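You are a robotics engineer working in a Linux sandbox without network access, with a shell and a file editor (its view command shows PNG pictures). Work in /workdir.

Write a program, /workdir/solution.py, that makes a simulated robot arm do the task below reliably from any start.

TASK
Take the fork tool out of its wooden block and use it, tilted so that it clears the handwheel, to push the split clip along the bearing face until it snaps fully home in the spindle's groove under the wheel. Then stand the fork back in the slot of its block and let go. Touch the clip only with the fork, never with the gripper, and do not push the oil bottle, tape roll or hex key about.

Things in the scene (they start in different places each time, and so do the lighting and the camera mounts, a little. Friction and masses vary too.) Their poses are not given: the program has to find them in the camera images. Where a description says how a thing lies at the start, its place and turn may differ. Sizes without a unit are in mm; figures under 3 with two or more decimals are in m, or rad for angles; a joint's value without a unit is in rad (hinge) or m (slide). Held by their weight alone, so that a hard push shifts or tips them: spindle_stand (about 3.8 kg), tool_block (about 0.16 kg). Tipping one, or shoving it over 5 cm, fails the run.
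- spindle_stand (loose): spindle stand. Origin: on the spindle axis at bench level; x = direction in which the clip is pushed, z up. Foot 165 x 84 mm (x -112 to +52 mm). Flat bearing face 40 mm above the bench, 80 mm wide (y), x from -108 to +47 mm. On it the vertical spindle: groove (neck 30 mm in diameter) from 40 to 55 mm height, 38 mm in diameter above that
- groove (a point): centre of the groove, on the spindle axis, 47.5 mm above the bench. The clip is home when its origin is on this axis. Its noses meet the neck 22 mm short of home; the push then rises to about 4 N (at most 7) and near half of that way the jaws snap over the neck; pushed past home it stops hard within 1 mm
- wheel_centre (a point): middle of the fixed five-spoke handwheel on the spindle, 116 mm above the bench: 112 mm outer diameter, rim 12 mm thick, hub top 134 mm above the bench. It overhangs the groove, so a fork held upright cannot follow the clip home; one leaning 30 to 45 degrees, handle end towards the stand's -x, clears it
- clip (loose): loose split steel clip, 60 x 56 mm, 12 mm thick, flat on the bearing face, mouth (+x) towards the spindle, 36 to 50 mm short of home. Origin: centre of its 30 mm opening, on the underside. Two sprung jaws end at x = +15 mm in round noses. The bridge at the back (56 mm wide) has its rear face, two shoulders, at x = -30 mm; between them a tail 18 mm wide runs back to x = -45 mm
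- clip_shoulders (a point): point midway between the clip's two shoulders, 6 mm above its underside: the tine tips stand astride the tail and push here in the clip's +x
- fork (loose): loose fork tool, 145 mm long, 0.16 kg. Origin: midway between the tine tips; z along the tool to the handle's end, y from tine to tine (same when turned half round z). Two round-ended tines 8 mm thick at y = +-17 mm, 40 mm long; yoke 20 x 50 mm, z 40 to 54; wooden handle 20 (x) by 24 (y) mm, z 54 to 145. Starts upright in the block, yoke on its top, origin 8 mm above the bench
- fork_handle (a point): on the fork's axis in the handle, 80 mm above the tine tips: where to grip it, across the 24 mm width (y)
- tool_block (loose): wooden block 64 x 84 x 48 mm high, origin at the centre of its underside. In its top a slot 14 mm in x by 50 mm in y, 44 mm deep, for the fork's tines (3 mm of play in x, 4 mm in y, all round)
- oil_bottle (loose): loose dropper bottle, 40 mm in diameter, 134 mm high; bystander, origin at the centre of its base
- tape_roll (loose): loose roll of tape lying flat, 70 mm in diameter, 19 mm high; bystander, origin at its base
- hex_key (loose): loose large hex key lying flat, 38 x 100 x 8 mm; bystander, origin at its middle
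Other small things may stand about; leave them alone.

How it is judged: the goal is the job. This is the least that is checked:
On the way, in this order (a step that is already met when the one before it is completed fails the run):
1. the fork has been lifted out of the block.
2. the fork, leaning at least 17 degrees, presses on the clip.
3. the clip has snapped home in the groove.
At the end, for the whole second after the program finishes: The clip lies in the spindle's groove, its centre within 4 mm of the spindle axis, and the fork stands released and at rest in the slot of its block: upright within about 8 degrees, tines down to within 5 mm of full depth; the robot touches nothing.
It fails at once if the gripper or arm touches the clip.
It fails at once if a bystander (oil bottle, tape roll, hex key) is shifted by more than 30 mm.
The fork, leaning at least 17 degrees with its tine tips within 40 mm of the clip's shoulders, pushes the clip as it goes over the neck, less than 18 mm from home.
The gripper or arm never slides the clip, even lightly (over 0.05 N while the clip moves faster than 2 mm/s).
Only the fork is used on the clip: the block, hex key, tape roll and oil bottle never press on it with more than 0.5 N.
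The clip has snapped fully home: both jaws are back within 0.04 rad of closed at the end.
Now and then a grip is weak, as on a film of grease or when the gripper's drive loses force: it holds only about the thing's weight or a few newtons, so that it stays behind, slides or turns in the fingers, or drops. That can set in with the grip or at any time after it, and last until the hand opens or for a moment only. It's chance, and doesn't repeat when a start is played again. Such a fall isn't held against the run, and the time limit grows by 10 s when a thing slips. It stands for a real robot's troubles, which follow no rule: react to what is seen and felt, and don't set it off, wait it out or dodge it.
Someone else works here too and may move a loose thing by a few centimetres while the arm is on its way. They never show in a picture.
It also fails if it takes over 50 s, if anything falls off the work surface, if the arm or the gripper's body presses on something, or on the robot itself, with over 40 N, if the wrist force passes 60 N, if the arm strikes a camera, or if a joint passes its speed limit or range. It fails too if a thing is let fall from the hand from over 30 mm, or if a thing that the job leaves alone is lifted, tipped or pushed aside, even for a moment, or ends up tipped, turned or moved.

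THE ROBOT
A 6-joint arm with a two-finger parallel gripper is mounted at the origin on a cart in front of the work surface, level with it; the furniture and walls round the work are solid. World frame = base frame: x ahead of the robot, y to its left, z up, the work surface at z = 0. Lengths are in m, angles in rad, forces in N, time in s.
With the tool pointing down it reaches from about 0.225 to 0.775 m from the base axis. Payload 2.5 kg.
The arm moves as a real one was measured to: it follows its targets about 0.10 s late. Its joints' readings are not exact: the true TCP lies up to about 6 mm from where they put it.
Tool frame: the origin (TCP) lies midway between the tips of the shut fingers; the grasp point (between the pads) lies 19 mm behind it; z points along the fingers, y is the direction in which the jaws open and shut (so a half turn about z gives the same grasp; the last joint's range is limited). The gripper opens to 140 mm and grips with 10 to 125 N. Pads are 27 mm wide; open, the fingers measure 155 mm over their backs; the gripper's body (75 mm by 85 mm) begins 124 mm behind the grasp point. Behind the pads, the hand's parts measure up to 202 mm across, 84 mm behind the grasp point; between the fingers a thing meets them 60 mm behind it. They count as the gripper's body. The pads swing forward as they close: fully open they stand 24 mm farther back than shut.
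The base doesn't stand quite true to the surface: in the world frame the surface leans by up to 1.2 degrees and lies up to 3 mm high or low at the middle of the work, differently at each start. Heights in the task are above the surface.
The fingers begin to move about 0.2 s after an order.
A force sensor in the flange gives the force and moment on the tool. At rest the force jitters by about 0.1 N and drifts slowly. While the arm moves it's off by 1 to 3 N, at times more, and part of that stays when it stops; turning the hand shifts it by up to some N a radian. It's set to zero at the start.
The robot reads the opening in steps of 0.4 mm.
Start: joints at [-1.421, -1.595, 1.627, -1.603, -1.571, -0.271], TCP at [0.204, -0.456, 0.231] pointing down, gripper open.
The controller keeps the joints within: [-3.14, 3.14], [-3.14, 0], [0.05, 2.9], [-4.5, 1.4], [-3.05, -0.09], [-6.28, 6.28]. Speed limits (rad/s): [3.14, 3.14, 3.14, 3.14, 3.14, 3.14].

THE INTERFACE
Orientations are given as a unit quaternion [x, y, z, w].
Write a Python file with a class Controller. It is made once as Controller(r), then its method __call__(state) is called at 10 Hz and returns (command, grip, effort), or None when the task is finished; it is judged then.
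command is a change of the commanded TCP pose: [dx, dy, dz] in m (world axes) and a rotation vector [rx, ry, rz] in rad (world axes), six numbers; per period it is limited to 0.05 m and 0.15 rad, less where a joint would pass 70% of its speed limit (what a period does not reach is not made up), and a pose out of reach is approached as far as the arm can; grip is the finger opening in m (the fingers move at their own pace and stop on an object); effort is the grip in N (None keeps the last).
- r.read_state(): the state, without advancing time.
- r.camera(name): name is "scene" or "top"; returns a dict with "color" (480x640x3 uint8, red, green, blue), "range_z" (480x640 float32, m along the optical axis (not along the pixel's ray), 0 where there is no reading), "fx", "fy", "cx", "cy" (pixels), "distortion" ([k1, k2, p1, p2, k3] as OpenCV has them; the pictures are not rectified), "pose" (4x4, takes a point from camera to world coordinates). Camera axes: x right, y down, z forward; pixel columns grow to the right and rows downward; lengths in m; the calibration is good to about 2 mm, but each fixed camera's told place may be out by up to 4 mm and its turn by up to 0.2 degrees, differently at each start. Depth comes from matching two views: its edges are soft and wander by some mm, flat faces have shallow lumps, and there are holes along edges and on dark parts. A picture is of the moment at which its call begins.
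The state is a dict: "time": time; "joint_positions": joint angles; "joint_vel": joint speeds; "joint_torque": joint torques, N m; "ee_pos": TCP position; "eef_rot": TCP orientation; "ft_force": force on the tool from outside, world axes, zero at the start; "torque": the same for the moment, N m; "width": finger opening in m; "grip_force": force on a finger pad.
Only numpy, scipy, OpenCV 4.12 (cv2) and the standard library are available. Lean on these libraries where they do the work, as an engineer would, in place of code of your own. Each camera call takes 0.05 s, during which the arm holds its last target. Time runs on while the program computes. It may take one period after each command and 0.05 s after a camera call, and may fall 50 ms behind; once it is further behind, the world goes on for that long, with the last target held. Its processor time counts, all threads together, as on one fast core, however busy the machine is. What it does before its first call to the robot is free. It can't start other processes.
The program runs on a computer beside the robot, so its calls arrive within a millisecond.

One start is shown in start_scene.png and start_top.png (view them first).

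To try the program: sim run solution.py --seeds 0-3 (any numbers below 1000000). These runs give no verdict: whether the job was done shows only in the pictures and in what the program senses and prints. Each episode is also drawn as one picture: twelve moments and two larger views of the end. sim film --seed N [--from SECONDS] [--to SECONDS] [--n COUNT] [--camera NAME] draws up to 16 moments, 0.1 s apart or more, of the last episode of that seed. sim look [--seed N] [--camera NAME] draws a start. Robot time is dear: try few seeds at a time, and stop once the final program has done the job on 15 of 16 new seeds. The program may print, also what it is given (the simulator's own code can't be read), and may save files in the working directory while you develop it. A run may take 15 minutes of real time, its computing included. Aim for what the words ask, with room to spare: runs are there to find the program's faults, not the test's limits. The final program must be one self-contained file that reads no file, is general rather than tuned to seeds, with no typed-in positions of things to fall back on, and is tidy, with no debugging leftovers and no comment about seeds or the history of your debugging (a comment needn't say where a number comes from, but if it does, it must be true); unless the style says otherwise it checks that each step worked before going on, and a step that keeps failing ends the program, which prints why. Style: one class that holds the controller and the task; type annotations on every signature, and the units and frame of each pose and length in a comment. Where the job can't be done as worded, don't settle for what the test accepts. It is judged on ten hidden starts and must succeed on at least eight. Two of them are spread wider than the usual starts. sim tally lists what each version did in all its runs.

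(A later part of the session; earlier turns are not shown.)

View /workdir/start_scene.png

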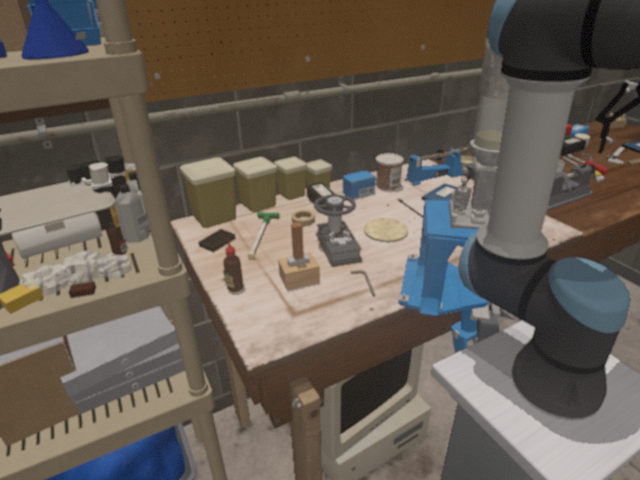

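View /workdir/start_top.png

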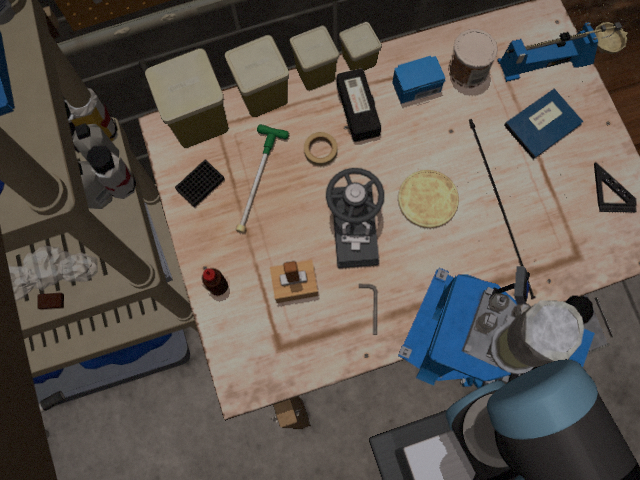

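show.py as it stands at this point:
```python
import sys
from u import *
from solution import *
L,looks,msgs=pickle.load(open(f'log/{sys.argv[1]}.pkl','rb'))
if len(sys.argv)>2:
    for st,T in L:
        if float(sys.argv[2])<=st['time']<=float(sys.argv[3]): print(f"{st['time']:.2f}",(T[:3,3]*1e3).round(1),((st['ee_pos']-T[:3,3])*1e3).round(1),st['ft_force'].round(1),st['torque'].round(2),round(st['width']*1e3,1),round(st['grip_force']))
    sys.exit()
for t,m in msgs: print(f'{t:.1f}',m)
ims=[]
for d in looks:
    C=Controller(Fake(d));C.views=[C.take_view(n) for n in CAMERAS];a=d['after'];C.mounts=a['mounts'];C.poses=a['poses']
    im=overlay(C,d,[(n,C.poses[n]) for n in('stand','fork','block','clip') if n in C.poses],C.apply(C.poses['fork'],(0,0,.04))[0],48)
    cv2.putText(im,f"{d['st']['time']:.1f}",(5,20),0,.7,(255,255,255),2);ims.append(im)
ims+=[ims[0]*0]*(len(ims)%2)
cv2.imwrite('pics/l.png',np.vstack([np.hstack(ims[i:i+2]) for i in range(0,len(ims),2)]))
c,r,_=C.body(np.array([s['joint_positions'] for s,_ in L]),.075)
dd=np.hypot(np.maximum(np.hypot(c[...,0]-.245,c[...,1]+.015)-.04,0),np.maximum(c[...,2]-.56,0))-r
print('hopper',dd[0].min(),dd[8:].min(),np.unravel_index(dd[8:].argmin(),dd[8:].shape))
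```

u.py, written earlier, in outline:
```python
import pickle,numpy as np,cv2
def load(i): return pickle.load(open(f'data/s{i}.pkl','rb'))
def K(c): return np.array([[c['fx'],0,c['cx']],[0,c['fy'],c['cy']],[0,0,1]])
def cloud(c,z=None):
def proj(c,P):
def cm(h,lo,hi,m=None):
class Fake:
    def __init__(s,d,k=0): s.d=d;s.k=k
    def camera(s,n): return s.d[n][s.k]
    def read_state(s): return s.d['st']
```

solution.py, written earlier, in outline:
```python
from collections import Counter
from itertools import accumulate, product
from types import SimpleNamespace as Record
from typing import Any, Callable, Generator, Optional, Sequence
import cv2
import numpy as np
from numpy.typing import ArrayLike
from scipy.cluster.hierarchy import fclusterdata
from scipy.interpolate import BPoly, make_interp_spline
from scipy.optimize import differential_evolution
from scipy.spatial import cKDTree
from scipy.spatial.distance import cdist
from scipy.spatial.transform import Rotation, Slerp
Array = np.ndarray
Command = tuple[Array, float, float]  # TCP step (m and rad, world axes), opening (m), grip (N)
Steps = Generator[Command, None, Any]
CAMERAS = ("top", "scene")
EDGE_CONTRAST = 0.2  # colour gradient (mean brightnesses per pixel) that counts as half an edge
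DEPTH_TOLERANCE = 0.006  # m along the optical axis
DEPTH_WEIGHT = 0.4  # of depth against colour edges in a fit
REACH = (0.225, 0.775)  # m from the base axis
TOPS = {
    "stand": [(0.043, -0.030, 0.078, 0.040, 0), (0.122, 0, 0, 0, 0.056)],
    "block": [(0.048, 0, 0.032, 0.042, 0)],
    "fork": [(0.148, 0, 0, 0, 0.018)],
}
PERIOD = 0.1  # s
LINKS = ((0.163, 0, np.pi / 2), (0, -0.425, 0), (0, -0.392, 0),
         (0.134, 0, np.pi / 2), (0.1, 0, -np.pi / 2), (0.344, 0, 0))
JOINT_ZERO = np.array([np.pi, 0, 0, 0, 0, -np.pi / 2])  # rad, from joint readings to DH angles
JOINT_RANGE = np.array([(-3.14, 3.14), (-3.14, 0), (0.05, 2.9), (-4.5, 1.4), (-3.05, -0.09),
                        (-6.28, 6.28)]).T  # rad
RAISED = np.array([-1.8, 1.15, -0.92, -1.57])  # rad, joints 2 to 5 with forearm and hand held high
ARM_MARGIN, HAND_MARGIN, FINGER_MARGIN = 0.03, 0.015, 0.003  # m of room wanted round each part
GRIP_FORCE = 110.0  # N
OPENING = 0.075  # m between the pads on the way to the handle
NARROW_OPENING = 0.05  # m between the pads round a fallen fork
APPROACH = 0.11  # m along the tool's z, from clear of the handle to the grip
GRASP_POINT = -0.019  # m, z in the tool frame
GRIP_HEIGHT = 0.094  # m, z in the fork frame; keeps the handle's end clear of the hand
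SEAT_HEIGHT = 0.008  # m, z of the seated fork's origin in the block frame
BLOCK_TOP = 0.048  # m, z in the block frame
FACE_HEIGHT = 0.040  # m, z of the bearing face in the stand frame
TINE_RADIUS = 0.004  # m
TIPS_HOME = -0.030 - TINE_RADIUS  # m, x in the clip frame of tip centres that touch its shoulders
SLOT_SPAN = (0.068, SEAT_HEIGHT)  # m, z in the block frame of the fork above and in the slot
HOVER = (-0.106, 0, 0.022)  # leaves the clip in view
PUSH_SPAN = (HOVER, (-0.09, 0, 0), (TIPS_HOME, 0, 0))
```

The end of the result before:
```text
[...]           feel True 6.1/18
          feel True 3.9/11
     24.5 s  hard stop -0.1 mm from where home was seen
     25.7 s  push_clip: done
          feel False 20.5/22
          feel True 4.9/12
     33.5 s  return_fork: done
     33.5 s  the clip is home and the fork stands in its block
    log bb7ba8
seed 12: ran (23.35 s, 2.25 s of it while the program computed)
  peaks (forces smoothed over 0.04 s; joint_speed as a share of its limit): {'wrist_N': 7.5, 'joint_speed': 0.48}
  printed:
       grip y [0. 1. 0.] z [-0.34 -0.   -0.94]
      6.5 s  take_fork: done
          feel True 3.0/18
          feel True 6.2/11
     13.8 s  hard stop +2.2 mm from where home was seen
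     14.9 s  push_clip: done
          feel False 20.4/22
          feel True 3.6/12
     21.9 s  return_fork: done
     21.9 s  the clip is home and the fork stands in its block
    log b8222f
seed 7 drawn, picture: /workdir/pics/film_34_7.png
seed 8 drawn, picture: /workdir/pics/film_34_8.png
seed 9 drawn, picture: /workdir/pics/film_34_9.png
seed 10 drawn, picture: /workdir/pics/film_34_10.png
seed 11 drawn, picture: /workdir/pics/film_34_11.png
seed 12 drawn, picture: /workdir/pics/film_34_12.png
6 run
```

```bash
cd /workdir; export OMP_NUM_THREADS=1 OPENBLAS_NUM_THREADS=1; python3 show.py bb7ba8 | awk '$1>4 && $1<11'; python3 show.py bb7ba8 4.5 7; python3 show.py 31b5b8 4.6 7
cat > t5.py <<'E'
from u import *
from solution import *
import glob,sys
for f in sorted(glob.glob('log/*.pkl')):
  L,looks,msgs=pickle.load(open(f,'rb'))
  if 'stands in' not in msgs[-1][1]: continue
  o=[]
  for d in looks[-4:]:
    C=Controller(Fake(d));C.views=[C.take_view(n) for n in CAMERAS];a=d['after'];C.mounts=a['mounts'];C.bench=a['bench']
    C.poses=dict(a['poses']);c=C.see_clip();o.append(None if c is None else (c[:2,3]*1e3).round(1))
  F=np.array([s['ft_force'] for s,_ in L]);j=np.linalg.norm(F[3:]-F[:-3],axis=1)
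  print(f,*o,'peak',j.max().round(1),L[j.argmax()+3][0]['time'])
E
python3 t5.py
```

View /workdir/pics/film_34_8.png

```text
4.9       fit block 1 [ 0.7  1.3 -0.  -0.   0.   1.2] o0.41 s0.88 0.766
4.9       fit block 5 [ 0.7  1.3 -0.  -0.   0.   1.1] o0.41 s0.88 0.766
4.9       fit block 1 [-0.  -0.1  0.   0.  -0.  -0. ] o0.42 s0.87 0.765
4.9       fit fork 1 [ 0.8 -0.8  0.   0.  -0.  -0.6] o0.50 s0.95 0.883
6.7       fit block 1 [ 0.2 -0.7  0.   0.  -0.  -0.1] o0.42 s0.82 0.754
6.7       fit block 5 [ 0.2 -0.8  0.   0.  -0.  -0.1] o0.42 s0.82 0.752
6.7       fit block 1 [ 0.1 -0.   0.   0.  -0.  -0.1] o0.42 s0.82 0.753
6.7       fit fork 2 [-1.1 -1.1 -6.4  0.  -0.3  0. ] o0.49 s0.90 0.842
6.7       fit fork 1 [ 0.2 -0.1 -0.2  0.  -0.1  0. ] o0.49 s0.90 0.852
6.7       fit fork 3 [ 40.5   0.7 -26.5   0.  -22.9   0.2] o0.45 s0.40 0.604
6.7       fit fork 3 [-1.  -1.1 -6.5  0.  -0.3  0. ] o0.49 s0.90 0.845
6.7       fit fork 3 [-30.4 -10.5  19.4  -0.   13.1  -0.1] o0.45 s0.45 0.629
6.7       fit fork 2 [ 0.2 -0.1 -0.1  0.  -0.1  0. ] o0.49 s0.90 0.852
6.7 the fork has slipped, its tips by 7 mm
6.7 take_fork: the fork has not come up with the hand
7.5       fit block 1 [-1.   0.2 -0.   0.  -0.  -0.6] o0.43 s0.85 0.768
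7.5       fit block 5 [-0.8 -0.1 -0.   0.  -0.  -1.4] o0.43 s0.84 0.767
7.5       fit block 1 [ 0.2 -0.   0.   0.  -0.  -0.1] o0.43 s0.85 0.767
7.5       fit fork 2 [-2.2 -0.1  1.5 -0.   1.1 -0. ] o0.49 s0.90 0.842
7.5       fit fork 1 [-0.2  0.1  0.  -0.   0.1 -0. ] o0.49 s0.89 0.844
7.5       fit fork 3 [ 41.    2.5 -18.5   0.2 -22.9   0.2] o0.40 s0.50 0.594
7.5       fit fork 3 [-3.7 -0.   1.8 -0.   2.1 -0. ] o0.49 s0.89 0.845
7.5       fit fork 3 [-26.1 -10.2  24.6  -0.1   8.6  -0.1] o0.43 s0.45 0.606
7.5       fit fork 2 [ 0.6 -0.  -0.3  0.  -0.4  0. ] o0.49 s0.89 0.843
9.7       fit fork 2 [ 0.6 -0.1 -1.  -0.   0.2 -0. ] o0.49 s0.87 0.842
9.7       fit fork 1 [0. 0. 0. 0. 0. 0.] o0.49 s0.87 0.841
9.7       fit fork 3 [ 39.3   4.3 -15.5   0.  -22.9   0.2] o0.39 s0.42 0.554
9.7       fit fork 3 [ 0.4 -0.2 -0.9 -0.   0.4 -0. ] o0.49 s0.87 0.840
9.7       fit fork 3 [-30.   -1.3 -28.9  -0.   20.4  -0.2] o0.48 s0.38 0.626
9.7       fit fork 2 [ 0.8  0.1 -0.1  0.  -0.5  0. ] o0.49 s0.87 0.841
4.51 [552.4 319.7  87.1] [-9.6  0.2 26.8] [-0.2  1.1  1.3] [-0.01  0.69 -0.  ] 74.8 0
4.61 [554.5 319.7  81.4] [-6.1  0.  16.6] [-0.3  1.  -0. ] [-0.01  0.7  -0.  ] 74.8 0
4.71 [554.5 319.7  81.4] [-2.3 -0.1  5.7] [0.3 0.8 0.3] [-0.01  0.7   0.  ] 74.8 0
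4.81 [554.5 319.7  81.4] [-0.5 -0.1  0.6] [0.5 1.3 0.2] [-0.    0.7  -0.01] 74.8 0
4.91 [554.5 319.7  81.4] [-0.1 -0.  -0.1] [0.4 1.3 0.9] [-0.01  0.67  0.  ] 74.8 0
5.22 [554.5 319.7  81.4] [-0.  0. -0.] [0.3 0.9 0.8] [-0.01  0.68  0.01] 74.8 0
5.32 [554.5 319.7  81.4] [-0.  0. -0.] [0.2 1.  0.9] [-0.01  0.69  0.01] 74.8 0
5.42 [554.5 319.7  81.4] [-0.  0. -0.] [0.4 1.  0.9] [-0.01  0.68  0.01] 52.5 0
5.52 [554.5 319.7  81.4] [-0.  0. -0.] [0.4 1.  1.1] [-0.03  0.69  0.01] 27.6 0
5.62 [554.5 319.7  81.4] [0.2 0.  0.3] [0.3 1.1 2.8] [-0.08  0.51  0.  ] 22.3 107
5.72 [554.5 319.7  85.7] [ 0.2  0.  -4. ] [0.3 0.9 2.8] [-0.08  0.5  -0.  ] 22.3 107
5.82 [554.5 319.8  94.2] [ -0.2  -0.1 -12. ] [ 0.2  0.4 -2. ] [-0.02  1.   -0.01] 22.3 107
5.92 [554.4 319.8 102.8] [ -0.3  -0.2 -16. ] [ 0.9  1.1 -2.5] [-0.    0.96 -0.01] 22.3 107
6.02 [554.4 319.9 111.4] [ -0.1  -0.2 -16.5] [ 0.4  0.6 -2.4] [-0.01  0.91  0.01] 22.3 107
6.12 [554.3 320.  120. ] [ -0.1  -0.1 -16.5] [ 0.3  0.7 -1.5] [-0.01  0.9  -0.  ] 22.3 107
6.22 [554.3 320.  128.5] [ -0.1  -0.2 -16.5] [ 0.6  1.  -1.6] [-0.02  0.91 -0.  ] 22.3 107
6.32 [554.3 320.1 137.1] [ -0.1  -0.1 -16.5] [ 0.5  0.7 -2.4] [ 0.    0.91 -0.01] 22.3 107
6.42 [554.2 320.1 141.4] [ -0.1  -0.1 -12.2] [ 0.7  1.4 -2.5] [-0.01  0.91 -0.01] 22.3 107
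6.52 [554.2 320.1 141.4] [-0.  -0.  -4.6] [ 0.5  1.1 -1.4] [-0.01  0.87 -0.02] 22.3 107
6.62 [554.2 320.1 141.4] [-0.   0.  -0.7] [ 0.4  1.4 -1.3] [-0.01  0.86 -0.01] 22.3 107
6.72 [555.  321.4 148. ] [-0.9 -1.3 -6.8] [ 0.6  0.9 -1.4] [-0.01  0.8   0.02] 23.8 15
4.62 [368.5 371.6 102.2] [ 4.3 19.8 28.3] [-1.3  5.9  2.6] [ 1.13 -0.23  0.07] 74.8 0
4.72 [367.1 364.7  92.2] [ 3.6 16.3 23.3] [-2.3  5.3  1.2] [ 1.12 -0.23  0.08] 74.8 0
4.82 [366.4 361.2  87.2] [ 2.2 10.1 14.6] [-1.6  6.   1.1] [ 1.12 -0.24  0.07] 74.8 0
4.92 [366.4 361.2  87.2] [0.7 3.5 5.2] [-2.2  5.8  1.4] [ 1.13 -0.24  0.07] 74.8 0
5.02 [366.4 361.2  87.2] [-0.   0.4  0.8] [-2.1  5.   1.2] [ 1.12 -0.22  0.08] 74.8 0
5.12 [366.4 361.2  87.2] [-0.   0.   0.1] [-1.9  5.6  1.8] [ 1.11 -0.23  0.07] 74.8 0
5.46 [366.4 361.2  87.2] [-0. -0.  0.] [-1.7  5.6  2.1] [ 1.12 -0.25  0.07] 74.8 0
5.56 [366.4 361.2  87.2] [-0. -0. -0.] [-1.7  5.6  2.1] [ 1.13 -0.24  0.08] 74.8 0
5.66 [366.4 361.2  87.2] [-0. -0. -0.] [-1.9  5.5  1.9] [ 1.13 -0.24  0.09] 52.5 0
5.76 [366.4 361.2  87.2] [-0.1  0.  -0. ] [-1.6  4.7  2.3] [ 0.98 -0.27  0.13] 27.6 0
5.86 [366.4 361.2  87.2] [-0.  -0.   0.1] [-1.8  5.3  2.9] [ 0.9  -0.12  0.06] 17.4 107
5.96 [366.4 361.2  91.5] [-0.  -0.  -4.2] [-1.9  5.3  2.9] [ 0.9  -0.13  0.07] 17.4 107
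6.06 [366.5 361.2 100.1] [ -0.2  -0.1 -11.9] [-2.   4.9 -0.9] [ 1.5  -0.31  0.07] 17.4 107
6.16 [366.5 361.2 108.6] [ -0.3  -0.1 -15.7] [-1.6  5.4 -1.1] [ 1.5  -0.29  0.06] 17.4 107
6.26 [366.6 361.2 117.2] [ -0.2  -0.  -16.3] [-2.1  5.6 -0.3] [ 1.44 -0.29  0.08] 17.4 107
6.36 [366.7 361.2 125.8] [ -0.2   0.  -16.3] [-1.3  5.8 -1.1] [ 1.43 -0.29  0.08] 17.4 107
6.46 [366.8 361.3 134.4] [ -0.2   0.  -16.3] [-1.6  5.4 -0.9] [ 1.44 -0.3   0.07] 17.4 107
6.56 [366.9 361.3 142.9] [ -0.2   0.  -16.3] [-1.7  5.5 -1.2] [ 1.44 -0.29  0.08] 17.4 107
6.66 [366.9 361.3 147.2] [ -0.1   0.  -12. ] [-2.3  5.4 -0.6] [ 1.44 -0.29  0.08] 17.4 107
6.76 [366.9 361.3 147.2] [ 0.   0.1 -4.5] [-1.6  5.9 -0.1] [ 1.39 -0.29  0.07] 17.4 107
6.86 [366.9 361.3 147.2] [ 0.   0.1 -0.7] [-2.   5.  -0.2] [ 1.38 -0.28  0.08] 17.4 107
6.96 [366.4 360.2 153.6] [ 0.5  1.2 -6.5] [-1.6  5.4 -0.8] [ 1.44 -0.3   0.07] 17.4 107
log/31b5b8.pkl [2.9 2. ] [3.3 4. ] [2.9 2. ] [2.7 3.3] peak 16.2 22.5583
log/4868b2.pkl None [ 2.7 -0.6] [ 1.8 -1.3] [ 2.4 -2.6] peak 10.1 14.6333
log/8cff53.pkl None [1.  3.2] None [-2.6 11.2] peak 13.0 21.2167
log/94eb0b.pkl [1.8 7.8] [2.9 4.8] [3.8 3. ] [3.5 4.1] peak 12.5 21.1583
log/b4accf.pkl None None [ 3.5 10.5] None peak 8.7 21.7417
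log/b8222f.pkl None None None None peak 8.1 20.55
log/bb7ba8.pkl None [ 1.4 -0.8] [0.2 0.3] [ 1.7 -2.4] peak 11.0 11.3583
log/dc06b6.pkl None [0.8 4.9] [0.5 4.8] [1.7 3.2] peak 7.3 20.7167
log/df5daa.pkl [-0.8  3.8] [ 1.  -4.5] [ 0.9 -7.7] [ 0.5 -7.2] peak 14.6 21.1333
log/f75d6e.pkl None [4.2 3.1] None None peak 10.7 21.6
```

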